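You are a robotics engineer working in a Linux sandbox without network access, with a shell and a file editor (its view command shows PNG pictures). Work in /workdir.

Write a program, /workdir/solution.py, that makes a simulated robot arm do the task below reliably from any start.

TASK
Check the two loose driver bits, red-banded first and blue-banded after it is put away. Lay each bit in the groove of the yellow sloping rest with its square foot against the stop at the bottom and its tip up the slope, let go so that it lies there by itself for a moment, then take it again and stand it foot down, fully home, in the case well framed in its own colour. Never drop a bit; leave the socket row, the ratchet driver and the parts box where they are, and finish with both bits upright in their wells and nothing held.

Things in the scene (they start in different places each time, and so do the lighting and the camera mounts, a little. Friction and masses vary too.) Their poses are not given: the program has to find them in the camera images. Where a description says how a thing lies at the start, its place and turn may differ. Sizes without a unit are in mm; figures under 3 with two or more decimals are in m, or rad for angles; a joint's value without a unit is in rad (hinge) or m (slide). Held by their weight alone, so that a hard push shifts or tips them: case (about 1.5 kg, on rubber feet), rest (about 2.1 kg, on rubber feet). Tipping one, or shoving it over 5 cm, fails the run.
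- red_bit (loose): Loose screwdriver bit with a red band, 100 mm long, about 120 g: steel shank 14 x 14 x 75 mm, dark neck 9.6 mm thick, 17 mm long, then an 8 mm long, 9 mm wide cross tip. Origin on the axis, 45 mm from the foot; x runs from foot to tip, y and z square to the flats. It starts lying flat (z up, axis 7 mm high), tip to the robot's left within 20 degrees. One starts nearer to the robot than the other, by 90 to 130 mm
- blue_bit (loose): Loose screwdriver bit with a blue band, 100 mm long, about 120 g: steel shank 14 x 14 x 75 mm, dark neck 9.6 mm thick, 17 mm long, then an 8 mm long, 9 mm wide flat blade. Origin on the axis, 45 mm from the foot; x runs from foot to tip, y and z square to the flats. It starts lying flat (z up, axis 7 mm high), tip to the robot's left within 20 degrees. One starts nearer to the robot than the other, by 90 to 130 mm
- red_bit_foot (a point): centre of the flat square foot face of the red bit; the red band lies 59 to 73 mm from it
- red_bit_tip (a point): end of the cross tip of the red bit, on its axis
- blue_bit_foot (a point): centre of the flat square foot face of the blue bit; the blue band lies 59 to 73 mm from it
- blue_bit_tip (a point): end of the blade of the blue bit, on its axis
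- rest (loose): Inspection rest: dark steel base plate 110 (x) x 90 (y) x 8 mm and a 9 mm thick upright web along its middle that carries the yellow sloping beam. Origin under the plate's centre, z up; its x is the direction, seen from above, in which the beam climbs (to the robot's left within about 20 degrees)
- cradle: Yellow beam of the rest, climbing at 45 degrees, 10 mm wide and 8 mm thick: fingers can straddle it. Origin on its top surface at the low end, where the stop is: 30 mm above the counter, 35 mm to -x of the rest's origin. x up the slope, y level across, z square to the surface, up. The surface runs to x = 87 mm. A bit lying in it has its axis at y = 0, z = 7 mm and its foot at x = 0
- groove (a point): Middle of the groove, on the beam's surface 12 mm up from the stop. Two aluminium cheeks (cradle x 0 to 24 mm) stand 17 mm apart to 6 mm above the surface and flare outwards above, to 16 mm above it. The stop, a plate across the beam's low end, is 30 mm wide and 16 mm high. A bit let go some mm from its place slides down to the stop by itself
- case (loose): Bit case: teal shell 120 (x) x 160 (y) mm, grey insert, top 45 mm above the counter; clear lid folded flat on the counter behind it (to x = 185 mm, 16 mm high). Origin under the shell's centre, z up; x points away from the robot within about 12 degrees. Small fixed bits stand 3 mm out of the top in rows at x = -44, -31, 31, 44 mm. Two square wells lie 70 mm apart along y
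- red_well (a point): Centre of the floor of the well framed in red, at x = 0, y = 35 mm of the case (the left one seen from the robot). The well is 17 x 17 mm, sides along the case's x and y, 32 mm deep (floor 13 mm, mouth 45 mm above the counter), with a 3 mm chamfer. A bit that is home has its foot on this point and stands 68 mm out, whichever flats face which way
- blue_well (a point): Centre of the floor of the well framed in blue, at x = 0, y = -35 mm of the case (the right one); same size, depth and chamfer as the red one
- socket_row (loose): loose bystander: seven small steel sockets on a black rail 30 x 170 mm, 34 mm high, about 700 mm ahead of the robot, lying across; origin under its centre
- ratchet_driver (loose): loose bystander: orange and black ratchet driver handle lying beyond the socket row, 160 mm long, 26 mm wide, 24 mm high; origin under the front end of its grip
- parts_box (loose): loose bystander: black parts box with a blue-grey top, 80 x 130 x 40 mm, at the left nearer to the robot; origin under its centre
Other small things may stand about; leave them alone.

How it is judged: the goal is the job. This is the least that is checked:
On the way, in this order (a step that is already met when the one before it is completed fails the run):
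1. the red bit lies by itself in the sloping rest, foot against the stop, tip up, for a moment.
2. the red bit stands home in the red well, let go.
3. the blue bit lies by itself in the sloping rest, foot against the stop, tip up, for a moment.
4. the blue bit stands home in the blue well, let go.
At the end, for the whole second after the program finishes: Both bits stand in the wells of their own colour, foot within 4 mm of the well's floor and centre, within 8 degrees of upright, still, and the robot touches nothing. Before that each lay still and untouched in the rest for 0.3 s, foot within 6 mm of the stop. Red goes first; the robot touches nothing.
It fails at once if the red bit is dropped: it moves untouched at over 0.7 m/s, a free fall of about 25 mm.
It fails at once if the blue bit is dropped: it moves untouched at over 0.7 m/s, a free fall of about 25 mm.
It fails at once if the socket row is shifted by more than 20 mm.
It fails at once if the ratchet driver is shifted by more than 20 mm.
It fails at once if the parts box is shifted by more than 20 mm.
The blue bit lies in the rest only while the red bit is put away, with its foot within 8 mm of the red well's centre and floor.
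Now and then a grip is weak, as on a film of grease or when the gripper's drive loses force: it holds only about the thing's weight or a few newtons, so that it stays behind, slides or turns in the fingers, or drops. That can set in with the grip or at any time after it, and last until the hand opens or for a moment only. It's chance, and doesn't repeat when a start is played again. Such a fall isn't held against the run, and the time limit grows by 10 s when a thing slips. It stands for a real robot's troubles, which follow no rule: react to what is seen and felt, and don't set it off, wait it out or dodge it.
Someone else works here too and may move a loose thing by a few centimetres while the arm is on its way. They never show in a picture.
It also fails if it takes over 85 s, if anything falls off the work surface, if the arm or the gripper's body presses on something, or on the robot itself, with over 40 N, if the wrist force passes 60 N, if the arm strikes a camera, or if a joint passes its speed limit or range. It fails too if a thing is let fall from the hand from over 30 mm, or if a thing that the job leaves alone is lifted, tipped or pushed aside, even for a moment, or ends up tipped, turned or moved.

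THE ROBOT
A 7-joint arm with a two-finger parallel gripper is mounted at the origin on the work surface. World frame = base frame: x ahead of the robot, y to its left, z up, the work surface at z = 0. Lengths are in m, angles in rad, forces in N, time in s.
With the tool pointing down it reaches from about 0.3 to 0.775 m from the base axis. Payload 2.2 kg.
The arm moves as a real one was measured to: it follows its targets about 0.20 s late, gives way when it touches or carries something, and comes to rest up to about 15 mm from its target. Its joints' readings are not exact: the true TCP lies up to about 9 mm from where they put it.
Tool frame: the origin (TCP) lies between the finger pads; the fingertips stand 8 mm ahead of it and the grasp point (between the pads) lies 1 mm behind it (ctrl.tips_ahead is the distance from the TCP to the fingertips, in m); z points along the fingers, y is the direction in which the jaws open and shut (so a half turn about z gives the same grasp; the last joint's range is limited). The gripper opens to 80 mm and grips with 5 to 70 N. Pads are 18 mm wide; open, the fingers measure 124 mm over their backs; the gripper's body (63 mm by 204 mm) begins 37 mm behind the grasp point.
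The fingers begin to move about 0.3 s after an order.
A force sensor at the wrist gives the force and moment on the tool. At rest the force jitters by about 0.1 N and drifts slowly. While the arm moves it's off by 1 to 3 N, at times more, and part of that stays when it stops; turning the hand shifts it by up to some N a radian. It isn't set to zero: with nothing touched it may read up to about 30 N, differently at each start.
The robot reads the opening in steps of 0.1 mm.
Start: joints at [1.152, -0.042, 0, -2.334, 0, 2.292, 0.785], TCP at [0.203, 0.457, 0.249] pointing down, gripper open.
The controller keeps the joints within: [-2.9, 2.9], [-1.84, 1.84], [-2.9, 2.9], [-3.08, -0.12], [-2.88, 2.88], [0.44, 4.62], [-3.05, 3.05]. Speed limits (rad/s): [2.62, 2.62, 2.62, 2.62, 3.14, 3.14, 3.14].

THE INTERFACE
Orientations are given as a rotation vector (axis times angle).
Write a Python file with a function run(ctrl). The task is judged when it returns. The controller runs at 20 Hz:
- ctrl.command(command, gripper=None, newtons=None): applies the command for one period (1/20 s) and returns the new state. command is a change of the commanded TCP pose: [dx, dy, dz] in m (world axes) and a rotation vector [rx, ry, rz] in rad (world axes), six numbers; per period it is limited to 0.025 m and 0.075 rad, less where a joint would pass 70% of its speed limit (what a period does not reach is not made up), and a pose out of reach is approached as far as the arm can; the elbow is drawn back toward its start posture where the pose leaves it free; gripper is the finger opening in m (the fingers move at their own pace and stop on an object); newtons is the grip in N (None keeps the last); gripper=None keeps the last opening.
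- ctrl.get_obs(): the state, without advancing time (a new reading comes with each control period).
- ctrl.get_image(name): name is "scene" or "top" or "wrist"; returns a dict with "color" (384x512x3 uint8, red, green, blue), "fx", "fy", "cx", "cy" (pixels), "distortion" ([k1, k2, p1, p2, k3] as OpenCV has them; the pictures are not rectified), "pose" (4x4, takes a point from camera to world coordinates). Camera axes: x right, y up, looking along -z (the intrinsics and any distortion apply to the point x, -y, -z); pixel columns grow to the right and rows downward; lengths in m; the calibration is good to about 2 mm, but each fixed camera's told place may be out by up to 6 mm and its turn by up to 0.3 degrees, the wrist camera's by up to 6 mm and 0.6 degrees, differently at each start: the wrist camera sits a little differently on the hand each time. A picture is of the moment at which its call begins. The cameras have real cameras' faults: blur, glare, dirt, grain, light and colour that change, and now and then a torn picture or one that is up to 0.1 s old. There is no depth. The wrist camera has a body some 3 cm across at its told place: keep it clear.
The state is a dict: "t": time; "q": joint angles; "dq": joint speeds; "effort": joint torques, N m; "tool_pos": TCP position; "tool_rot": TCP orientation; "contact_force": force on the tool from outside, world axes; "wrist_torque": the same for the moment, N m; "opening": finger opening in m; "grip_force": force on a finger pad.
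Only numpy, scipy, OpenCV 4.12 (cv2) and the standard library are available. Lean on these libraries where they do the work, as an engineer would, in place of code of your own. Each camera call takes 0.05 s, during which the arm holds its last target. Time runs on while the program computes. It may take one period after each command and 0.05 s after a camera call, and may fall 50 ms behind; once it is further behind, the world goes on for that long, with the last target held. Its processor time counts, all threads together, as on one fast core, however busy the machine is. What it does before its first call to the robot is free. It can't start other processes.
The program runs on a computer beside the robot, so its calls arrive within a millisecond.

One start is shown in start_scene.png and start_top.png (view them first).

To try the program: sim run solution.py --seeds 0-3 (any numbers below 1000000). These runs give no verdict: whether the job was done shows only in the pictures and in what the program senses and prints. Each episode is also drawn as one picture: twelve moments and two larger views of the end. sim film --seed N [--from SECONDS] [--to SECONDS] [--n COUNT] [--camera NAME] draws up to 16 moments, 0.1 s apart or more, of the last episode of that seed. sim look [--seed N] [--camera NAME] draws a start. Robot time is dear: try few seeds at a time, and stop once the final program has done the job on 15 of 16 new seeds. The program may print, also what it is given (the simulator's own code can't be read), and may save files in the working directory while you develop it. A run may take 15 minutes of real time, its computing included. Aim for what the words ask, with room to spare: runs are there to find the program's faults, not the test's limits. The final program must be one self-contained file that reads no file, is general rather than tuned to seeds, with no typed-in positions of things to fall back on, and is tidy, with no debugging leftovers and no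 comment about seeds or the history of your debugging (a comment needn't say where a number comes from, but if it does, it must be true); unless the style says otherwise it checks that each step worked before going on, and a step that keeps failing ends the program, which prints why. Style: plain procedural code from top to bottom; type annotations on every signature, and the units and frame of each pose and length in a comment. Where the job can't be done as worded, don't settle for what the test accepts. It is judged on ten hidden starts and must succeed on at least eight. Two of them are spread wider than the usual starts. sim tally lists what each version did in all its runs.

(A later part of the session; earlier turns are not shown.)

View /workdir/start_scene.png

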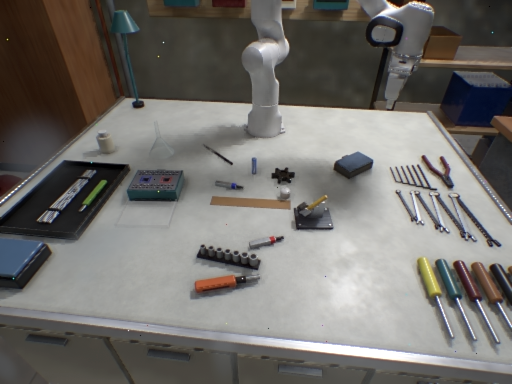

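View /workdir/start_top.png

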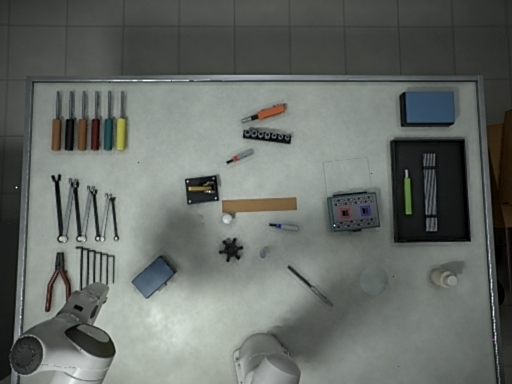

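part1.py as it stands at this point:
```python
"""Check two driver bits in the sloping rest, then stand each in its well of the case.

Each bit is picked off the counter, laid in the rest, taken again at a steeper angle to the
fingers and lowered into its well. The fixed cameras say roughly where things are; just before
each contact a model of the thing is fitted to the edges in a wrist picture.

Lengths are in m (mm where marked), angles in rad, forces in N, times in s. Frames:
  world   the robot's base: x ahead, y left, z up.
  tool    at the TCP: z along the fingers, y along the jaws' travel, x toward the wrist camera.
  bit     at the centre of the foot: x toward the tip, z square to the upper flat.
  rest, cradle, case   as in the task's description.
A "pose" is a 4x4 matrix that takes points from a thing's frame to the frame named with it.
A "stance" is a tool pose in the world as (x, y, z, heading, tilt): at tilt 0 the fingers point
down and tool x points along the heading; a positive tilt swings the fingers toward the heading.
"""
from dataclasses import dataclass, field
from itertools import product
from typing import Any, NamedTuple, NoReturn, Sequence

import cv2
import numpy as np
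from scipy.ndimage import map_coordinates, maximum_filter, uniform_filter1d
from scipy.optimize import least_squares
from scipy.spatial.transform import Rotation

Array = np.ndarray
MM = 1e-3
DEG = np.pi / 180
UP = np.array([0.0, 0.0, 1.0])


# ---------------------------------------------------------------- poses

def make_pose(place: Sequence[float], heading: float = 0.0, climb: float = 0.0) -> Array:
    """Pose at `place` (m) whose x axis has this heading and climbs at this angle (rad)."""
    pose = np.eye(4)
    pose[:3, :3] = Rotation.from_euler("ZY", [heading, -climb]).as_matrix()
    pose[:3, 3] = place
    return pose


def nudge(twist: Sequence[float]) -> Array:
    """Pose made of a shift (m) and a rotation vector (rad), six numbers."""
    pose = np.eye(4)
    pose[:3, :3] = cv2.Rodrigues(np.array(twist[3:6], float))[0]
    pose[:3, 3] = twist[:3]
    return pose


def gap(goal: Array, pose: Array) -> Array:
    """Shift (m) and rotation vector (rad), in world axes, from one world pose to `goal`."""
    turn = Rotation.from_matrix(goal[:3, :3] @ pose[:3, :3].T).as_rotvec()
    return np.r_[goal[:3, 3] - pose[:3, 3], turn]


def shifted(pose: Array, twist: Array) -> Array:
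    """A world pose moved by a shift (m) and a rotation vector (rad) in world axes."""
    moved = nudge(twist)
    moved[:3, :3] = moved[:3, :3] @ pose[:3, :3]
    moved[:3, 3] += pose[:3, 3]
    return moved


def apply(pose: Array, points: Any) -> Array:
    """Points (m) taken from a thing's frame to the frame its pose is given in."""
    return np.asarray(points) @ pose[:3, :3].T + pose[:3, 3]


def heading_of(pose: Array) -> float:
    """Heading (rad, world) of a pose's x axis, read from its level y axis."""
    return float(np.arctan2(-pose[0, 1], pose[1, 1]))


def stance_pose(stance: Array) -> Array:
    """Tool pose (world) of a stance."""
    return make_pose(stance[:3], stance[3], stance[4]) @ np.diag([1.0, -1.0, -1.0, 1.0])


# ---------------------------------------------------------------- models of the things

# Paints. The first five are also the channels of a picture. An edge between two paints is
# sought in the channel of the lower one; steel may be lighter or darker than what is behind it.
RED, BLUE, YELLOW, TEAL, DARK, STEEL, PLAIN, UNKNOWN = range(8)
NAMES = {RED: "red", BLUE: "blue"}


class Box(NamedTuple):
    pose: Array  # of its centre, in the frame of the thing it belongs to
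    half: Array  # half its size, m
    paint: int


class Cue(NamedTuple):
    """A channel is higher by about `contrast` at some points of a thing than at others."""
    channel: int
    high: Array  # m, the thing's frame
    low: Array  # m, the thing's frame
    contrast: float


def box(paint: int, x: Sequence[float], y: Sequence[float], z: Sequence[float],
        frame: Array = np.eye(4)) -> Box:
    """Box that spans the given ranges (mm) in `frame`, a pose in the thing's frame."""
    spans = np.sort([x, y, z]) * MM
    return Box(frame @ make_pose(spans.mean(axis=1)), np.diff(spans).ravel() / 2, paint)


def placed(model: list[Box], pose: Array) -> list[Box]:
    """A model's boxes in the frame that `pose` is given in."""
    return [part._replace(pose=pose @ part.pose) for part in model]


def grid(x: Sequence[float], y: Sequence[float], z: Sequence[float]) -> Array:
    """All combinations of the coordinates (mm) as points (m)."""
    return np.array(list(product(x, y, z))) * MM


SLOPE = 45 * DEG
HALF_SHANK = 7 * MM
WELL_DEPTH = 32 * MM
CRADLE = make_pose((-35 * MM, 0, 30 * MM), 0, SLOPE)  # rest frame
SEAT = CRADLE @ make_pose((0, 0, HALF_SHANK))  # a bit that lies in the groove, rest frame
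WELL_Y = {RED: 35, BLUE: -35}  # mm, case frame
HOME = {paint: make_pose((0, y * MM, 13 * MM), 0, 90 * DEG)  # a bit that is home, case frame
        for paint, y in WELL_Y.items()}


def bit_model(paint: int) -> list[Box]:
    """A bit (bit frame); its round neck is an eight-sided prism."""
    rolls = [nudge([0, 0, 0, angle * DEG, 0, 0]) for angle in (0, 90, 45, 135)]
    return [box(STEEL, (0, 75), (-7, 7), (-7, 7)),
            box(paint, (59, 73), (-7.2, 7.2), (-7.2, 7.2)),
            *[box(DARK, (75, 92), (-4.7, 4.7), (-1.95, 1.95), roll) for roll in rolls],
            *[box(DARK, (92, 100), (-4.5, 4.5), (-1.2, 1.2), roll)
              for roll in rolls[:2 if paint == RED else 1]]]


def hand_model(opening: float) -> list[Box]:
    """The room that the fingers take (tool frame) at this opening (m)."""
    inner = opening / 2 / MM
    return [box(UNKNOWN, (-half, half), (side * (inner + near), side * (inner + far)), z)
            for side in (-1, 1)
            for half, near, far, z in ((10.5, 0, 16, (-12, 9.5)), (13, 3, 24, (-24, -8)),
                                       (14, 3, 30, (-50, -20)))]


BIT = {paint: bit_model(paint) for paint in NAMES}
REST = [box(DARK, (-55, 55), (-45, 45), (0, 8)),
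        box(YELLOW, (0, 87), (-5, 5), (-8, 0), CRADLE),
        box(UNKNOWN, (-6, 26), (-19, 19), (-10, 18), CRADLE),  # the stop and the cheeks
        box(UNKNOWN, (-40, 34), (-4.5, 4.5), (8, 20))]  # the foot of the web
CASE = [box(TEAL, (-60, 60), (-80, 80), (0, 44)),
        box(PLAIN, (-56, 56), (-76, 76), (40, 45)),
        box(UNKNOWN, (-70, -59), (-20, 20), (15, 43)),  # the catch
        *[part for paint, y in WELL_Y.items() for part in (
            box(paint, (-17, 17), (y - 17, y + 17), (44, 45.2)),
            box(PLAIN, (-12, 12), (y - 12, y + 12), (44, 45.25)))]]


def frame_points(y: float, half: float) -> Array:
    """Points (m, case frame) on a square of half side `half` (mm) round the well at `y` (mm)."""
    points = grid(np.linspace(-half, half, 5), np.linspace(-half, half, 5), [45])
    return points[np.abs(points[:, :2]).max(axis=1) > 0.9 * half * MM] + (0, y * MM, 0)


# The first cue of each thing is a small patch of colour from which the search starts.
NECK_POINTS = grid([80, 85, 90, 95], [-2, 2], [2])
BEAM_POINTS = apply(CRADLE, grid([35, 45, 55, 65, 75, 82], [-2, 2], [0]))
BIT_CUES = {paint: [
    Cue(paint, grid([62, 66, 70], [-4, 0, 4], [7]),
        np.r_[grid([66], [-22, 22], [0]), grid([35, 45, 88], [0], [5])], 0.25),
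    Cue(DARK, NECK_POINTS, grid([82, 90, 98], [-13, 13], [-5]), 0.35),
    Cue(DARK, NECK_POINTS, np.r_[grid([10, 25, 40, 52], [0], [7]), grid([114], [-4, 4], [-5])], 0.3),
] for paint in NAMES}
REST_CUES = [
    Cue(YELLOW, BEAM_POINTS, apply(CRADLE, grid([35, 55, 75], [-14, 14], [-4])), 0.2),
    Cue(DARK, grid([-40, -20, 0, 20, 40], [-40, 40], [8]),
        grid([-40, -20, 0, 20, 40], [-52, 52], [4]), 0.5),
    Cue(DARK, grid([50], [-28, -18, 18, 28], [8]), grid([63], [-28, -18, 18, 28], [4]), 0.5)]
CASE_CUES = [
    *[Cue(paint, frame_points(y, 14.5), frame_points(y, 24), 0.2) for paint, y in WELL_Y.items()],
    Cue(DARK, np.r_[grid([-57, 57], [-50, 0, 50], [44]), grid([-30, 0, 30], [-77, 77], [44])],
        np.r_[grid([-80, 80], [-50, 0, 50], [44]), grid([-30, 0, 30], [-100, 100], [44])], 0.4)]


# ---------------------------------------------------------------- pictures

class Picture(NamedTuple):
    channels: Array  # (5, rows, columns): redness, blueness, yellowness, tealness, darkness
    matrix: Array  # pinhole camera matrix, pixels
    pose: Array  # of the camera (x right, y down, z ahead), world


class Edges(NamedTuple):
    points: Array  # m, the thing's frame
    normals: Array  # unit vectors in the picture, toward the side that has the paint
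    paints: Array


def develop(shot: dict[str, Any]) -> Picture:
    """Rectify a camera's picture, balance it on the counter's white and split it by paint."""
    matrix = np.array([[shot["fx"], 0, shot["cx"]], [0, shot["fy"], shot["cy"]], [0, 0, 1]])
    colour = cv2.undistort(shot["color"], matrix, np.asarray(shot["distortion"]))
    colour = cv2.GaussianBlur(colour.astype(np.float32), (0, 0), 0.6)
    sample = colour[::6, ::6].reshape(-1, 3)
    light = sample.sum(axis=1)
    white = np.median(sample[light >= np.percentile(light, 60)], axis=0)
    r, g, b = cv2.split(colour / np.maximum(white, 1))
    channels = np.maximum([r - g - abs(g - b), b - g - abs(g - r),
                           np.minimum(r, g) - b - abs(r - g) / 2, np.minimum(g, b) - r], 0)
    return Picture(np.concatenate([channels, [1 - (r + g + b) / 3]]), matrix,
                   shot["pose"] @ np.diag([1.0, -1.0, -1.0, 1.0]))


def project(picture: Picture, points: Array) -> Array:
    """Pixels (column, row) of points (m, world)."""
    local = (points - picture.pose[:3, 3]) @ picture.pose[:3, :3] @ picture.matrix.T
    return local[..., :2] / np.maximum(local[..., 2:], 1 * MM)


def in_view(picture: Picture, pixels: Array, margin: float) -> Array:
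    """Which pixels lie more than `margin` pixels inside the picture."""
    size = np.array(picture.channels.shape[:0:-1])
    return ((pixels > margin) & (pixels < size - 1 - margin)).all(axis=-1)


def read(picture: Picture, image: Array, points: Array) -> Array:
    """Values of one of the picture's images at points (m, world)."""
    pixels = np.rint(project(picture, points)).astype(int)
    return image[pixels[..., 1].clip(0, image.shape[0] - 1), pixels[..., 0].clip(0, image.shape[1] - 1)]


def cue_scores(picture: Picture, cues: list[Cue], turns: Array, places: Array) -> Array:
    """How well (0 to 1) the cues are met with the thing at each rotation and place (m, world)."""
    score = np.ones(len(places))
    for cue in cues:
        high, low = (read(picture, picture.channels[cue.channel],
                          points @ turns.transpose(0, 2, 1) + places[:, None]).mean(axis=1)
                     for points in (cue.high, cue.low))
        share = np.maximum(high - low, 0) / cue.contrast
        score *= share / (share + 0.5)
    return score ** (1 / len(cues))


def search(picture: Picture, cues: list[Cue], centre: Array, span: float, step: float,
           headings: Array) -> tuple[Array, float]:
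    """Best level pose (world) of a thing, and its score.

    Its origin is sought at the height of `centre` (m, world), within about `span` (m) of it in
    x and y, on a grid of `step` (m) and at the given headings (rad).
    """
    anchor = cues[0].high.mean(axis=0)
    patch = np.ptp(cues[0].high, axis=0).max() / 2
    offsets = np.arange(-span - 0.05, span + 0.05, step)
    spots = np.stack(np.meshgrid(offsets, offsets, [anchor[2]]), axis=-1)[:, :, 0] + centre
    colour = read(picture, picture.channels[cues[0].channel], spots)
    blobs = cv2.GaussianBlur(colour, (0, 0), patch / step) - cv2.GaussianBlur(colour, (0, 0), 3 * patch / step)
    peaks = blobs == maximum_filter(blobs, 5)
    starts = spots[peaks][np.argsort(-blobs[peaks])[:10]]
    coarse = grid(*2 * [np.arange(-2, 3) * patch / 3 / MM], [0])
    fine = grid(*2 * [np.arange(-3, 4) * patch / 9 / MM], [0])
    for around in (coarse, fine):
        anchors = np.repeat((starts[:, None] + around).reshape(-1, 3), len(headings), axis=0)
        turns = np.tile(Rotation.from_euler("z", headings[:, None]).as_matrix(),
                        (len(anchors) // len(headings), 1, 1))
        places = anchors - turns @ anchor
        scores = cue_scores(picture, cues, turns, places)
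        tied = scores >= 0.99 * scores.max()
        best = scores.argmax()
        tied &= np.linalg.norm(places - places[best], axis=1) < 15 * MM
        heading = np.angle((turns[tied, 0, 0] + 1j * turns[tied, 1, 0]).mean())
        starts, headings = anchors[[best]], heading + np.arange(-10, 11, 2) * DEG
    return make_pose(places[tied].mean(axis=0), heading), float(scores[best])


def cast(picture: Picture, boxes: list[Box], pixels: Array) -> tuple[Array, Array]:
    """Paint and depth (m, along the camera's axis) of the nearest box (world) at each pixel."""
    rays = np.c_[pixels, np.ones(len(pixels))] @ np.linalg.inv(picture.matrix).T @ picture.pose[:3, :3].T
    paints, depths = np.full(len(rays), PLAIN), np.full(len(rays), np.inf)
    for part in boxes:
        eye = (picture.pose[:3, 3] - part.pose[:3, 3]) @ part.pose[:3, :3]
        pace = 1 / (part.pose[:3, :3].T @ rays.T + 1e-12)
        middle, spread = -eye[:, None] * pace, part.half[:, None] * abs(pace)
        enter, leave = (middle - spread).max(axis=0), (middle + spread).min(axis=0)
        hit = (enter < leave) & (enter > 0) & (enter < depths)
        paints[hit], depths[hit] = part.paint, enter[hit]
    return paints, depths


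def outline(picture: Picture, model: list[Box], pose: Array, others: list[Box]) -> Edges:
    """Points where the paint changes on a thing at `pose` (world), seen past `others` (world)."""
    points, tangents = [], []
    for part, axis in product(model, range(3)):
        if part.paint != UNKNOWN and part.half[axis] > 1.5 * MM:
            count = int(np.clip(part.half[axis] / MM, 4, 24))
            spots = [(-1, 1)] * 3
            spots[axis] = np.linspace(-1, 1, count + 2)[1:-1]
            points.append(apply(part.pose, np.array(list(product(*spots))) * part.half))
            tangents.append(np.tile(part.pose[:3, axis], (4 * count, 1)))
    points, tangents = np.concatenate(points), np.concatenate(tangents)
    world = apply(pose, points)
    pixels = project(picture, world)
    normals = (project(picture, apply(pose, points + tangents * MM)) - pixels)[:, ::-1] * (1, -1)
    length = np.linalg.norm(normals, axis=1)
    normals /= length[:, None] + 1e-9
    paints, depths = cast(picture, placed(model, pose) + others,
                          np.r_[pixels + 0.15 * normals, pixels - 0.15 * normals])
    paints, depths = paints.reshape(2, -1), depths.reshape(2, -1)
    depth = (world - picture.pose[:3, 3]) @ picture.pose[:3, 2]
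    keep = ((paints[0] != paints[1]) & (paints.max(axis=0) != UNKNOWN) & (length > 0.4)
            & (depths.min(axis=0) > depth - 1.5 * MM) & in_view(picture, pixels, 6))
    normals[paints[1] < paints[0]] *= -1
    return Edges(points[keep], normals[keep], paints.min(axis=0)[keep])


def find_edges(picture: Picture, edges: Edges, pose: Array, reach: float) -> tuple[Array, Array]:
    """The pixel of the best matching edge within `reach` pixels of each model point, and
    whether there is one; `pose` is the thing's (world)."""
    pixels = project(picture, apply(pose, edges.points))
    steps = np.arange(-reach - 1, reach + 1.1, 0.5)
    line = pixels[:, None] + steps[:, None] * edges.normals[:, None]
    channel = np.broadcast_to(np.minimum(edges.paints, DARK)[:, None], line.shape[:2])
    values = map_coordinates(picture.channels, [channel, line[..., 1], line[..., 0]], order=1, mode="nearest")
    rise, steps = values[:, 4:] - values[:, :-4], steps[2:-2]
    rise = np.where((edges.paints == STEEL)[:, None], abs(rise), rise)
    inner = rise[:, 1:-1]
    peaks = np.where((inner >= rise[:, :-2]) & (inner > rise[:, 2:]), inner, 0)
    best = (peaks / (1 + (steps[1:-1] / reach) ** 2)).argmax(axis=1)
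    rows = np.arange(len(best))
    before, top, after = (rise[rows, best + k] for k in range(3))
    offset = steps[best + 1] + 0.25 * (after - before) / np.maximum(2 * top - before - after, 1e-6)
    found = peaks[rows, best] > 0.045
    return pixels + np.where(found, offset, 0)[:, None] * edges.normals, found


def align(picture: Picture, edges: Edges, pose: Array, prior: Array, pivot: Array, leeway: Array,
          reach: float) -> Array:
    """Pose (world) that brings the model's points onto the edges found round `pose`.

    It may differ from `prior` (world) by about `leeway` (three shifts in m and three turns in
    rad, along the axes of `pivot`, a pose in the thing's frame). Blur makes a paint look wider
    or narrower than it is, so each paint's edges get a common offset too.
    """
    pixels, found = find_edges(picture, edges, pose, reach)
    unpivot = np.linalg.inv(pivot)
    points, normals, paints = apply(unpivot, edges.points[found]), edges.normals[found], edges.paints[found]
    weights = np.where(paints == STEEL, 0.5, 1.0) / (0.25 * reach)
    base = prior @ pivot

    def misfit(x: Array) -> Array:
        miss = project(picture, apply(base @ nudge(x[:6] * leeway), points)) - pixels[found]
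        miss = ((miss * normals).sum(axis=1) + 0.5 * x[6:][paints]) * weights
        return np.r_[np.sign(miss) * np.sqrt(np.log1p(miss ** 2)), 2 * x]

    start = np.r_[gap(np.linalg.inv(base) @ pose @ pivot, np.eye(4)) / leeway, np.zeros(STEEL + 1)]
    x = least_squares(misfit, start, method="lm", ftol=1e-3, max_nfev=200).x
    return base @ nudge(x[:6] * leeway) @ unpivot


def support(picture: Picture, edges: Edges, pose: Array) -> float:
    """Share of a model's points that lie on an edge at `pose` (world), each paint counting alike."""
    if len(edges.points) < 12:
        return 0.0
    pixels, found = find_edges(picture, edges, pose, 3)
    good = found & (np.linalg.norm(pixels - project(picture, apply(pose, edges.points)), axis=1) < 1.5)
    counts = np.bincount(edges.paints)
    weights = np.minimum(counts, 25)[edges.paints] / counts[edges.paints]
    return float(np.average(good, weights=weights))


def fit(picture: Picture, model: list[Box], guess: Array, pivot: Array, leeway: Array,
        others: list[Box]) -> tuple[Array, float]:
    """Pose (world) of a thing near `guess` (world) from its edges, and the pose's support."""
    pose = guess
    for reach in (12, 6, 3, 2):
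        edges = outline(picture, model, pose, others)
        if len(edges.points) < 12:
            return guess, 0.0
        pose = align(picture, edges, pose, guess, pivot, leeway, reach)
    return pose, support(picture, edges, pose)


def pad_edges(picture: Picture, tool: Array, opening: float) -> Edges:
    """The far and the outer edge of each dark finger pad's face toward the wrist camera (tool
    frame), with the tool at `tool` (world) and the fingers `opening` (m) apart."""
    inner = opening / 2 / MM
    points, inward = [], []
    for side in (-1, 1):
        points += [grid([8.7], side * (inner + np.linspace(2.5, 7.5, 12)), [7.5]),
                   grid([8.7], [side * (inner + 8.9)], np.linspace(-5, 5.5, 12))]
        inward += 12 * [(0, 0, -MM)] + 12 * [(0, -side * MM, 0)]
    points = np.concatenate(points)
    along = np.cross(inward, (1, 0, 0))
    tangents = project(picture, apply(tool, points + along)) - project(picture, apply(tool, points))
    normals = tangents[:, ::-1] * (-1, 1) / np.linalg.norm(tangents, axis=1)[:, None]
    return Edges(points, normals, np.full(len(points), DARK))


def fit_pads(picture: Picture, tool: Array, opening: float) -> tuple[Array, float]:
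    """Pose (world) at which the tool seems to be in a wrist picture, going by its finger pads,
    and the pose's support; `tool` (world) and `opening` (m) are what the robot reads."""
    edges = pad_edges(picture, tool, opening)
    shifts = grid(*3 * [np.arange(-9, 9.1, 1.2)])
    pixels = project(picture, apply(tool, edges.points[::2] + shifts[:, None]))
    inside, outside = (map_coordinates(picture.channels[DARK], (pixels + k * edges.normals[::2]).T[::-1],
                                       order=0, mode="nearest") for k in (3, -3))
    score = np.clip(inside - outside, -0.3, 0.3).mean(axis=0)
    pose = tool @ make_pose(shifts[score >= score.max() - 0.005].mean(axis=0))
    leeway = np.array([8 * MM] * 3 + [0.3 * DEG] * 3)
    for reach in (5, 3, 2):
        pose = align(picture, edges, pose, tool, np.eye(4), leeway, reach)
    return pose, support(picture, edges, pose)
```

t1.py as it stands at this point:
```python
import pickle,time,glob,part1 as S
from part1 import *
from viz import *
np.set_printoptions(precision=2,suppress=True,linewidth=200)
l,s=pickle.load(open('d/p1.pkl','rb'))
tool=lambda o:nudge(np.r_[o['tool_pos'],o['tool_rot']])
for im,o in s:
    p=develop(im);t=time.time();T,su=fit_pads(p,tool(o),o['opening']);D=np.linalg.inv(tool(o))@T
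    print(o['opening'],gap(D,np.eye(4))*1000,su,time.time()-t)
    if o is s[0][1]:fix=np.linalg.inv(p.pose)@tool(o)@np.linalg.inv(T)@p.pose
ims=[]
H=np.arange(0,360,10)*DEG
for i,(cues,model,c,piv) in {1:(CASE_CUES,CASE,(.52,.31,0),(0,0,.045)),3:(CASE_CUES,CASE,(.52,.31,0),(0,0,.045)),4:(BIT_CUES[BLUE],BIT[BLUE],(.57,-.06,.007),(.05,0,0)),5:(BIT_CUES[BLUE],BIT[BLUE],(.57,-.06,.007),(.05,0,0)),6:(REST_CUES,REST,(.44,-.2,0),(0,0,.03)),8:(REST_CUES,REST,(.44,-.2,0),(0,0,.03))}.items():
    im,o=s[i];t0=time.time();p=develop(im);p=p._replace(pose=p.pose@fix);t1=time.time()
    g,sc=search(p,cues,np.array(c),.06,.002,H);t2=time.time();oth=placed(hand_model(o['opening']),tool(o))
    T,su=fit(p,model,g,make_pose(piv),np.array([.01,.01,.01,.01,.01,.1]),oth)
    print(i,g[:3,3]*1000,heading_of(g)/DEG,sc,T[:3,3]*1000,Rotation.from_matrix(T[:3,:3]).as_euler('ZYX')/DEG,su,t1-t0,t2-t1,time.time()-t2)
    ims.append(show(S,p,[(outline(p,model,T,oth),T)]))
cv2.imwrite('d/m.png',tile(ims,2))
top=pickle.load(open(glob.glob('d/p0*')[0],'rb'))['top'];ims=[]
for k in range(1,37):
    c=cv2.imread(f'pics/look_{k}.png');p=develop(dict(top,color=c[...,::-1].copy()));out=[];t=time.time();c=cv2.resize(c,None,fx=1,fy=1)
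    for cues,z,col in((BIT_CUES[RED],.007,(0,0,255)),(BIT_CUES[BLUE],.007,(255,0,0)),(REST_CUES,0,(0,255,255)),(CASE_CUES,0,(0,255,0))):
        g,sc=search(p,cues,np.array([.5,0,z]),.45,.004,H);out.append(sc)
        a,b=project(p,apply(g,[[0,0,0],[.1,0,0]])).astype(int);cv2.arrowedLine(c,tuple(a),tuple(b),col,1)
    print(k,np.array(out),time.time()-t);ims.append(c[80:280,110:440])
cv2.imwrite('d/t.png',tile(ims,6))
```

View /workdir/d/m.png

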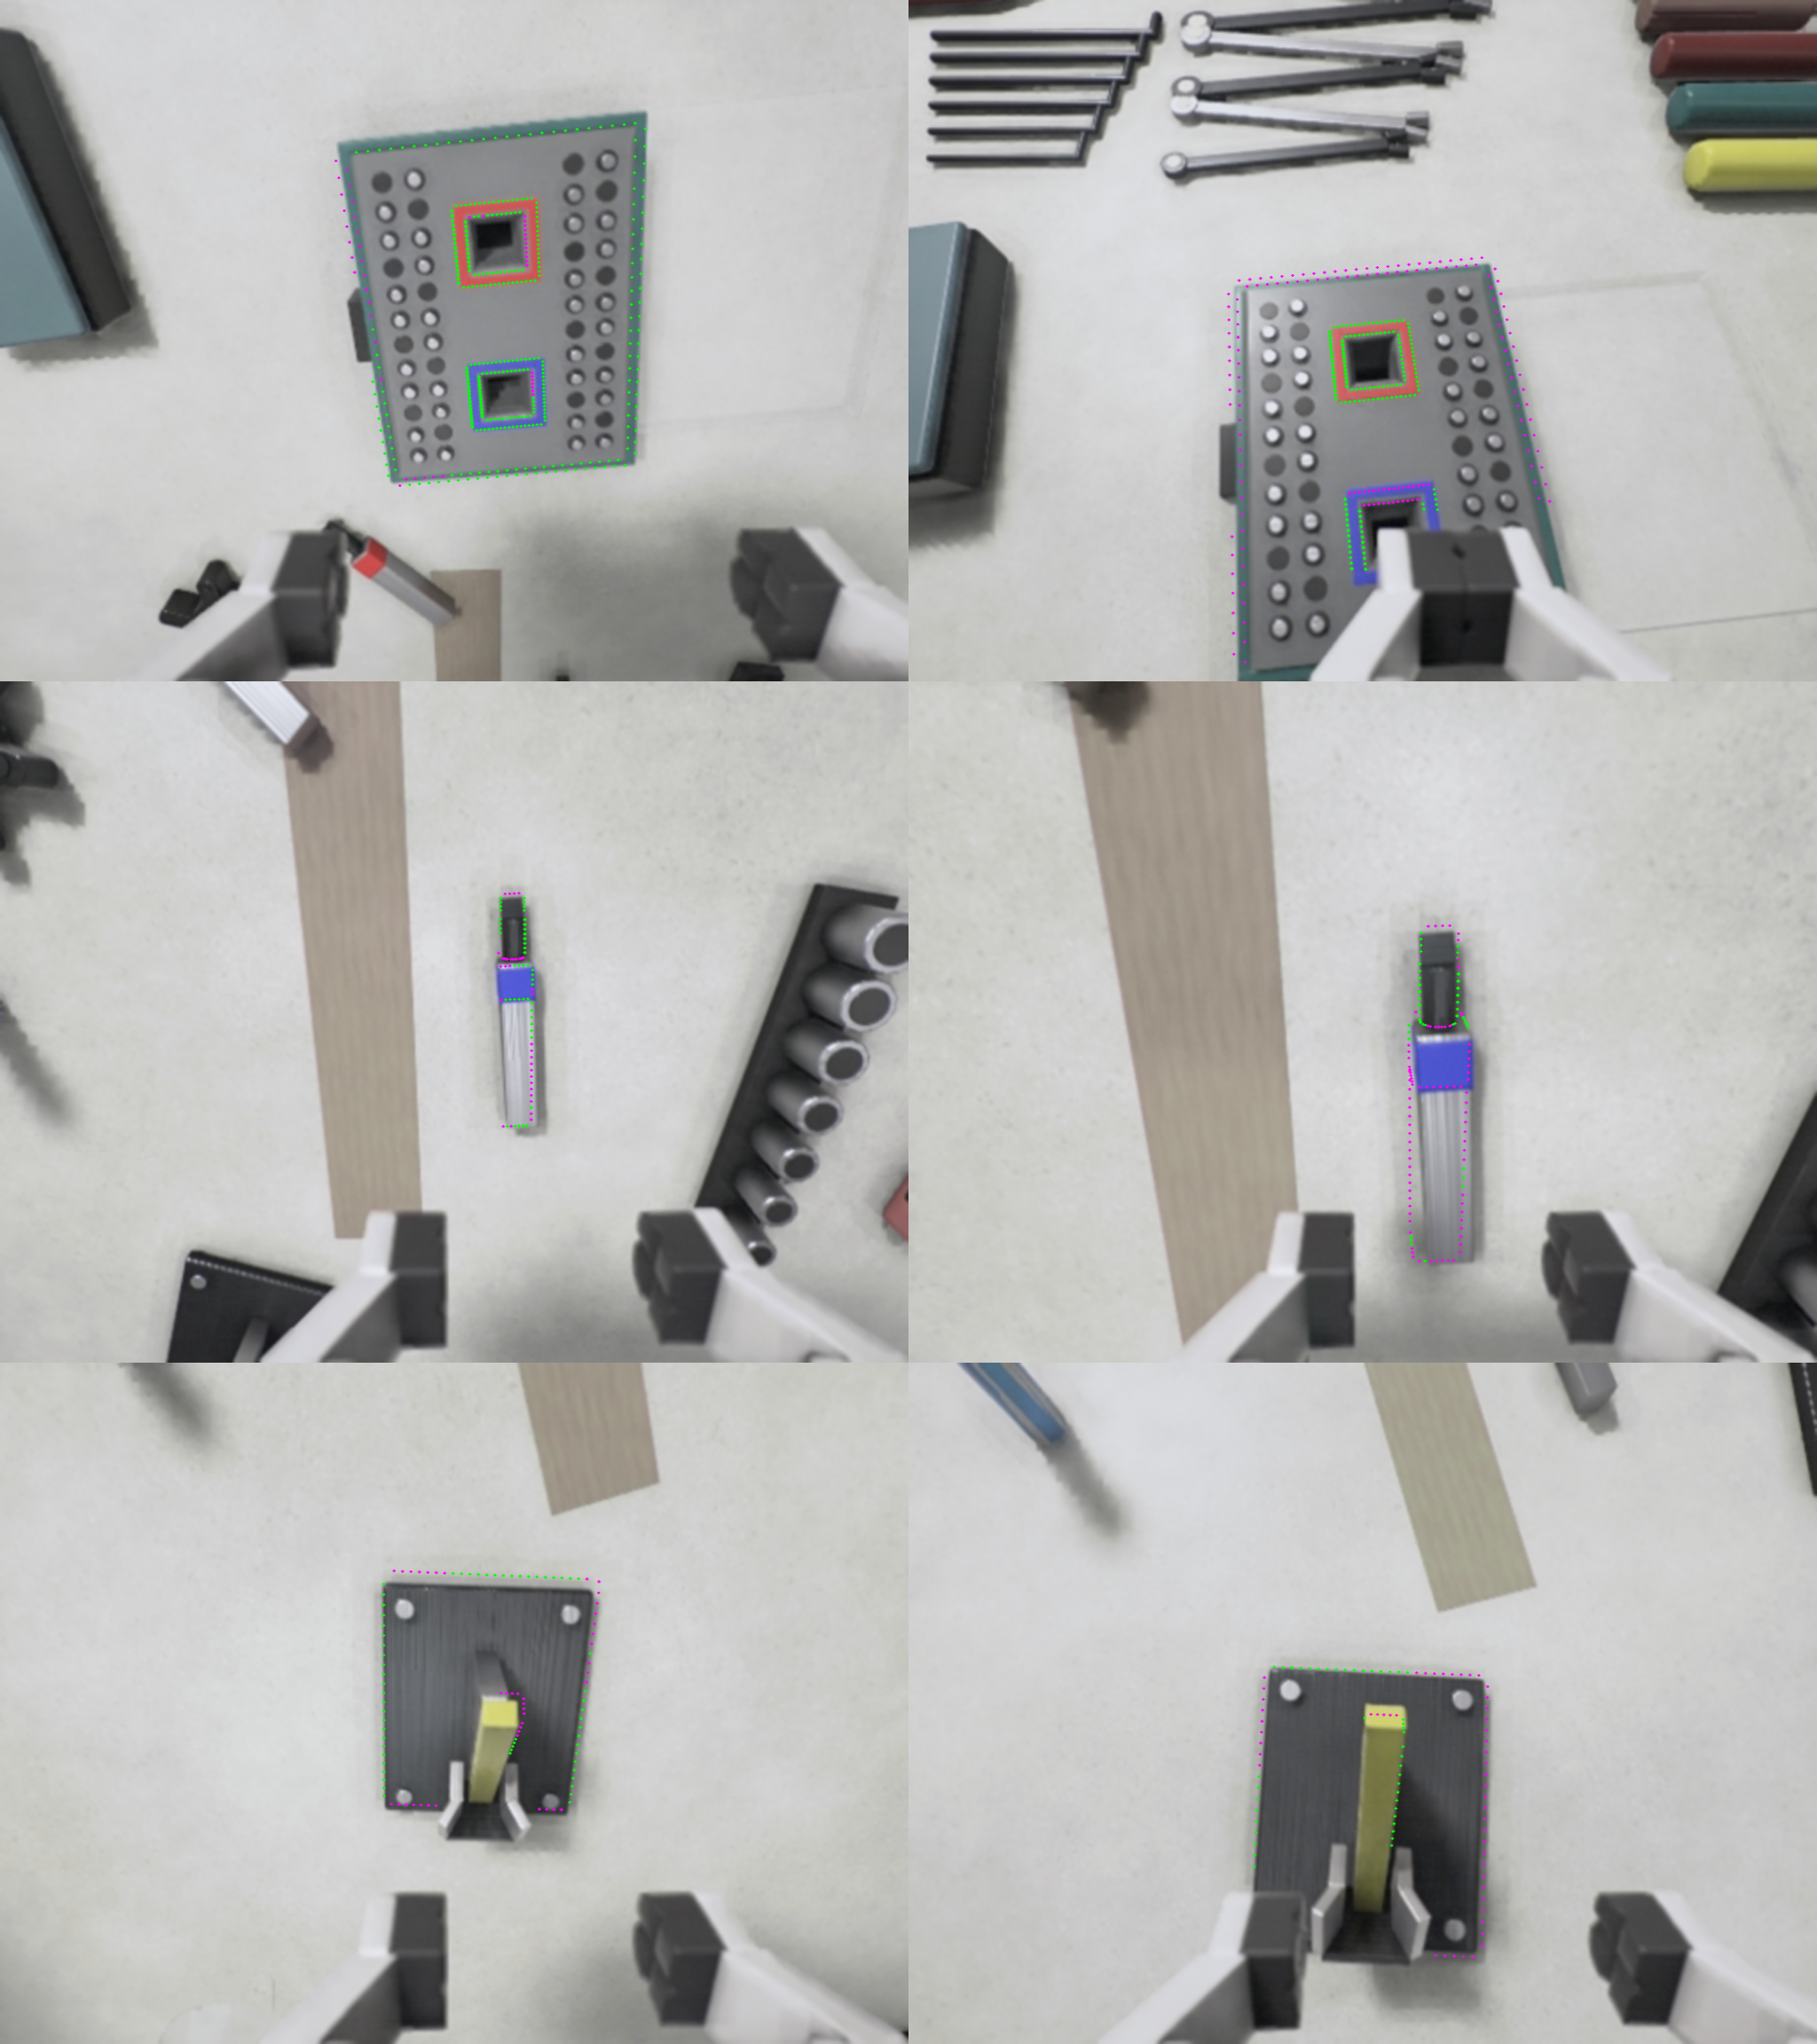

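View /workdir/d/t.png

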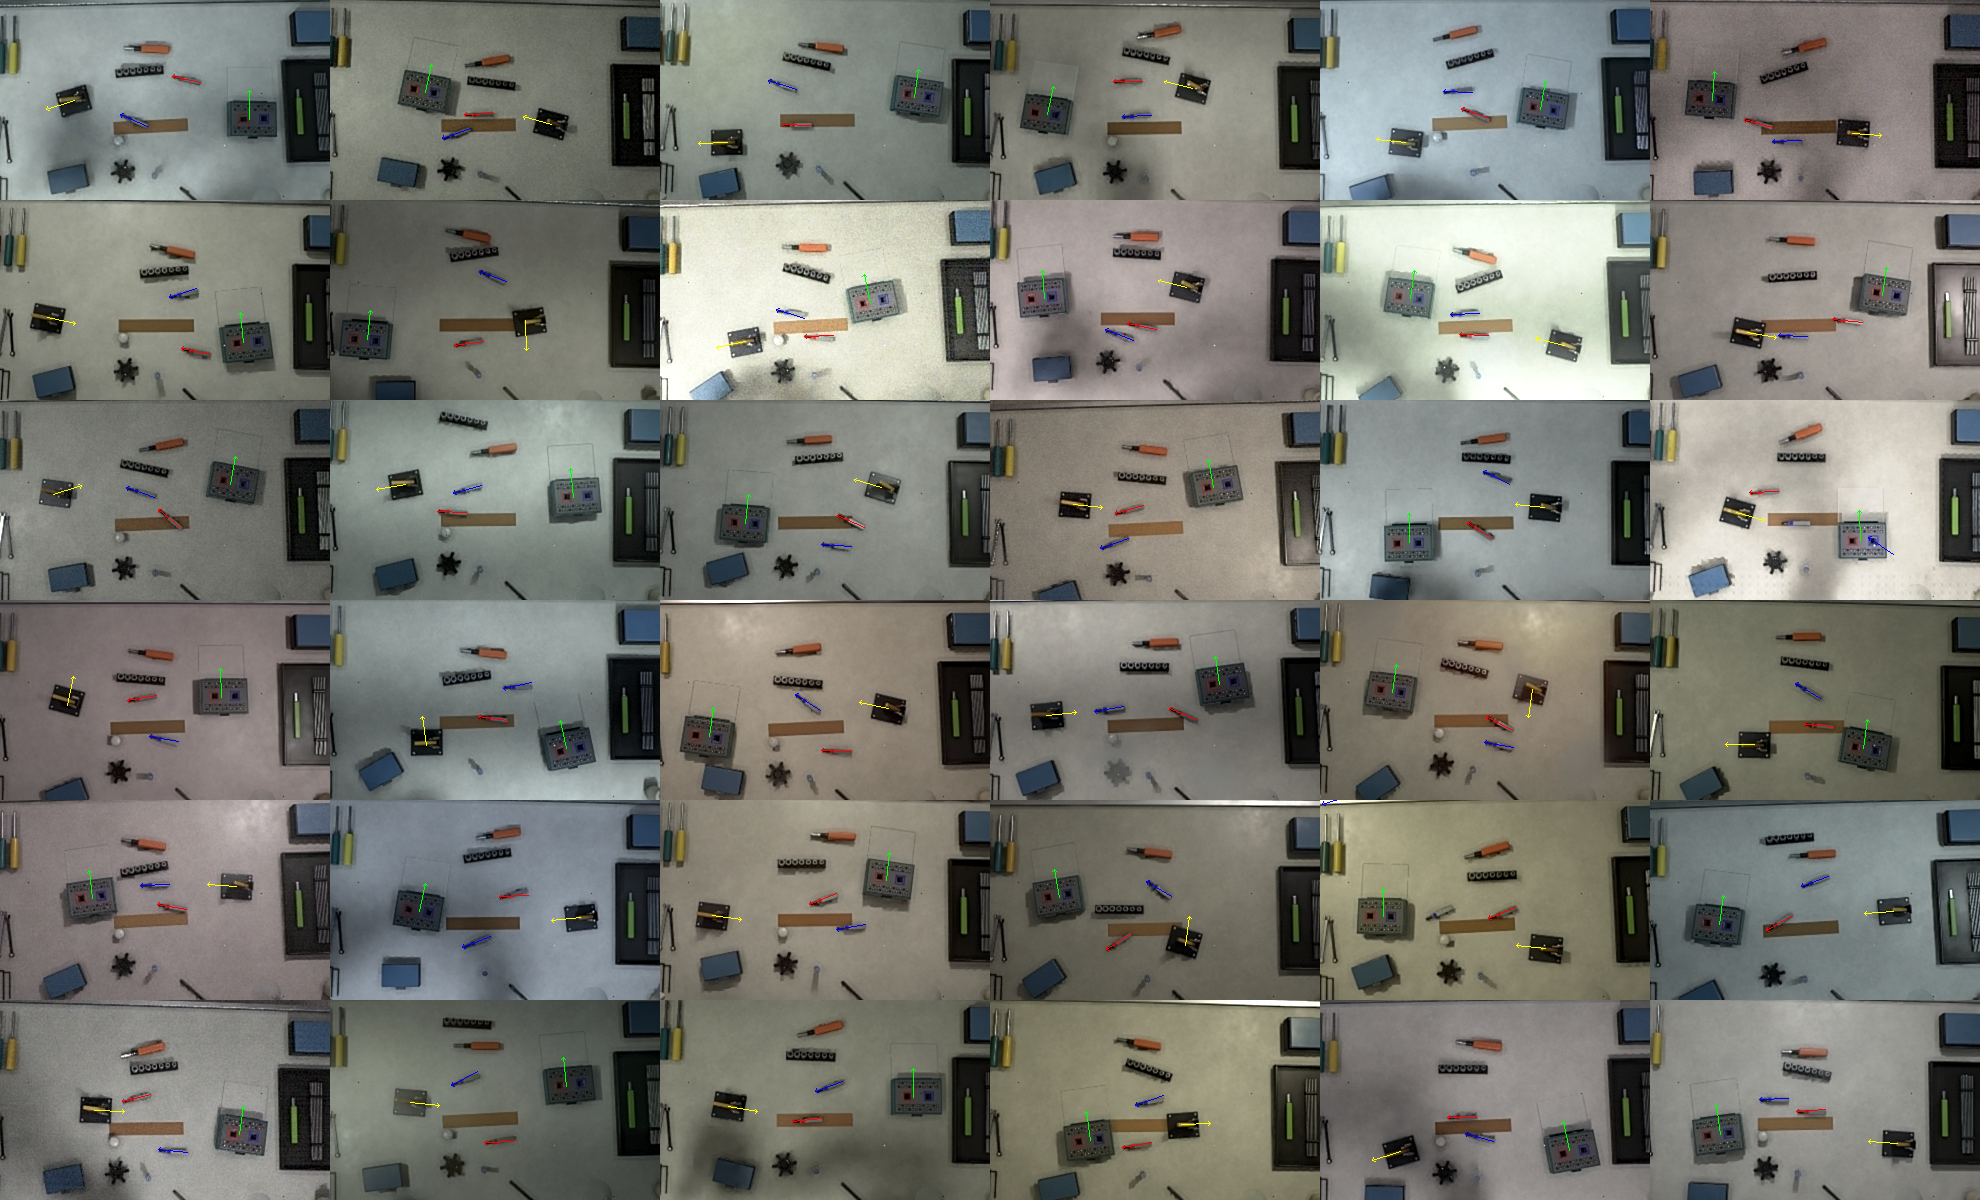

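```bash
cd /workdir; python3 - <<'E'
s=open('part1.py').read()
s=s.replace('''    def misfit(x: Array) -> Array:
        miss''','''    start = np.r_[gap(np.linalg.inv(base) @ pose @ pivot, np.eye(4)) / leeway, np.zeros(STEEL + 1)]

    def misfit(change: Array) -> Array:
        x = start + change
        miss''')
s=s.replace('''    start = np.r_[gap(np.linalg.inv(base) @ pose @ pivot, np.eye(4)) / leeway, np.zeros(STEEL + 1)]
    x = least_squares(misfit, start, method="lm", ftol=1e-3, max_nfev=200).x''','''    x = start + least_squares(misfit, np.zeros_like(start), method="lm", ftol=1e-3, max_nfev=150).x''')
s=s.replace("    base = prior @ pivot\n\n","    base = prior @ pivot\n")
s=s.replace("tangents[:, ::-1] * (-1, 1) /","tangents[:, ::-1] * (1, -1) /")
s=s.replace("depths.min(axis=0) > depth - 1.5 * MM","depths.max(axis=0) > depth - 1.5 * MM")
open('part1.py','w').write(s)
s=open('t1.py').read()
s=s[:s.index("top=pickle")]
s=s.replace("cv2.imwrite('d/m.png',tile(ims,2))","cv2.imwrite('d/m.png',tile([i[100:768,250:900] for i in ims],3))")
open('t1.py','w').write(s)
E
OMP_NUM_THREADS=1 python3 t1.py
```

View /workdir/d/m.png

```text
0.08046 [-2.54  2.27 -4.1   1.09 -0.26 -1.5 ] 1.0 0.04550623893737793
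0.08046 [-2.68  2.25 -4.21  1.76 -0.26 -2.09] 0.9583333333333333 0.041846275329589844
0.01404 [-2.36  2.2  -4.64 -0.25 -0.17  0.44] 0.8333333333333333 0.04017949104309082
0.000405 [-1.84  2.16 -5.45  0.44 -0.06 -0.4 ] 0.8541666666666667 0.038729190826416016
0.03996 [-2.64  2.24 -4.52  0.5  -0.28 -0.46] 1.0 0.03622245788574219
0.03996 [-2.3   2.26 -4.74  1.66 -0.2  -1.73] 1.0 0.035626888275146484
0.03996 [-2.24  2.26 -4.49  0.44 -0.29 -0.23] 1.0 0.034241676330566406
0.03996 [-2.51  2.2  -4.44  3.9  -0.26 -4.34] 0.7499999999999999 0.054898977279663086
0.05994 [-2.57  2.27 -4.64  7.54 -0.21 -8.97] 1.0 0.04369354248046875
1 [523.38 309.51   0.  ] 4.666636577940412 0.7842694337666858 [523.97 310.07   0.35] [ 4.63 -0.75 -0.34] 0.9172413793103448 0.009583473205566406 0.04733419418334961 0.06301188468933105
3 [518.04 306.95   0.  ] 7.999999999999998 0.7053278163063262 [519.07 306.99  -4.88] [ 4.73 -0.65 -1.25] 0.9129899793692897 0.008671998977661133 0.05031585693359375 0.06919384002685547
4 [579.98 -61.     7.  ] 92.76328980873097 0.8133160553138146 [582.9  -62.44   6.58] [94.57  0.09 -0.07] 0.9937106918238993 0.00878453254699707 0.04278969764709473 0.05565071105957031
5 [576.66 -58.81   7.  ] 90.9599393976922 0.7979957715484466 [582.54 -59.73   9.04] [94.99  0.3  -0.23] 0.9192266949152544 0.03730893135070801 0.04215407371520996 0.07419586181640625
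6 [ 444.18 -207.65    0.  ] 73.33327315588082 0.6906842573271221 [ 442.87 -212.54   -1.55] [72.86  0.56 -0.42] 1.0 0.03769636154174805 0.03567647933959961 0.046700477600097656
8 [ 438.77 -212.17    0.  ] 73.84613498659576 0.6997528973813903 [ 438.39 -212.69   -2.88] [72.97  0.23  0.2 ] 0.8931506849315067 0.039656639099121094 0.039430856704711914 0.046056509017944336
```

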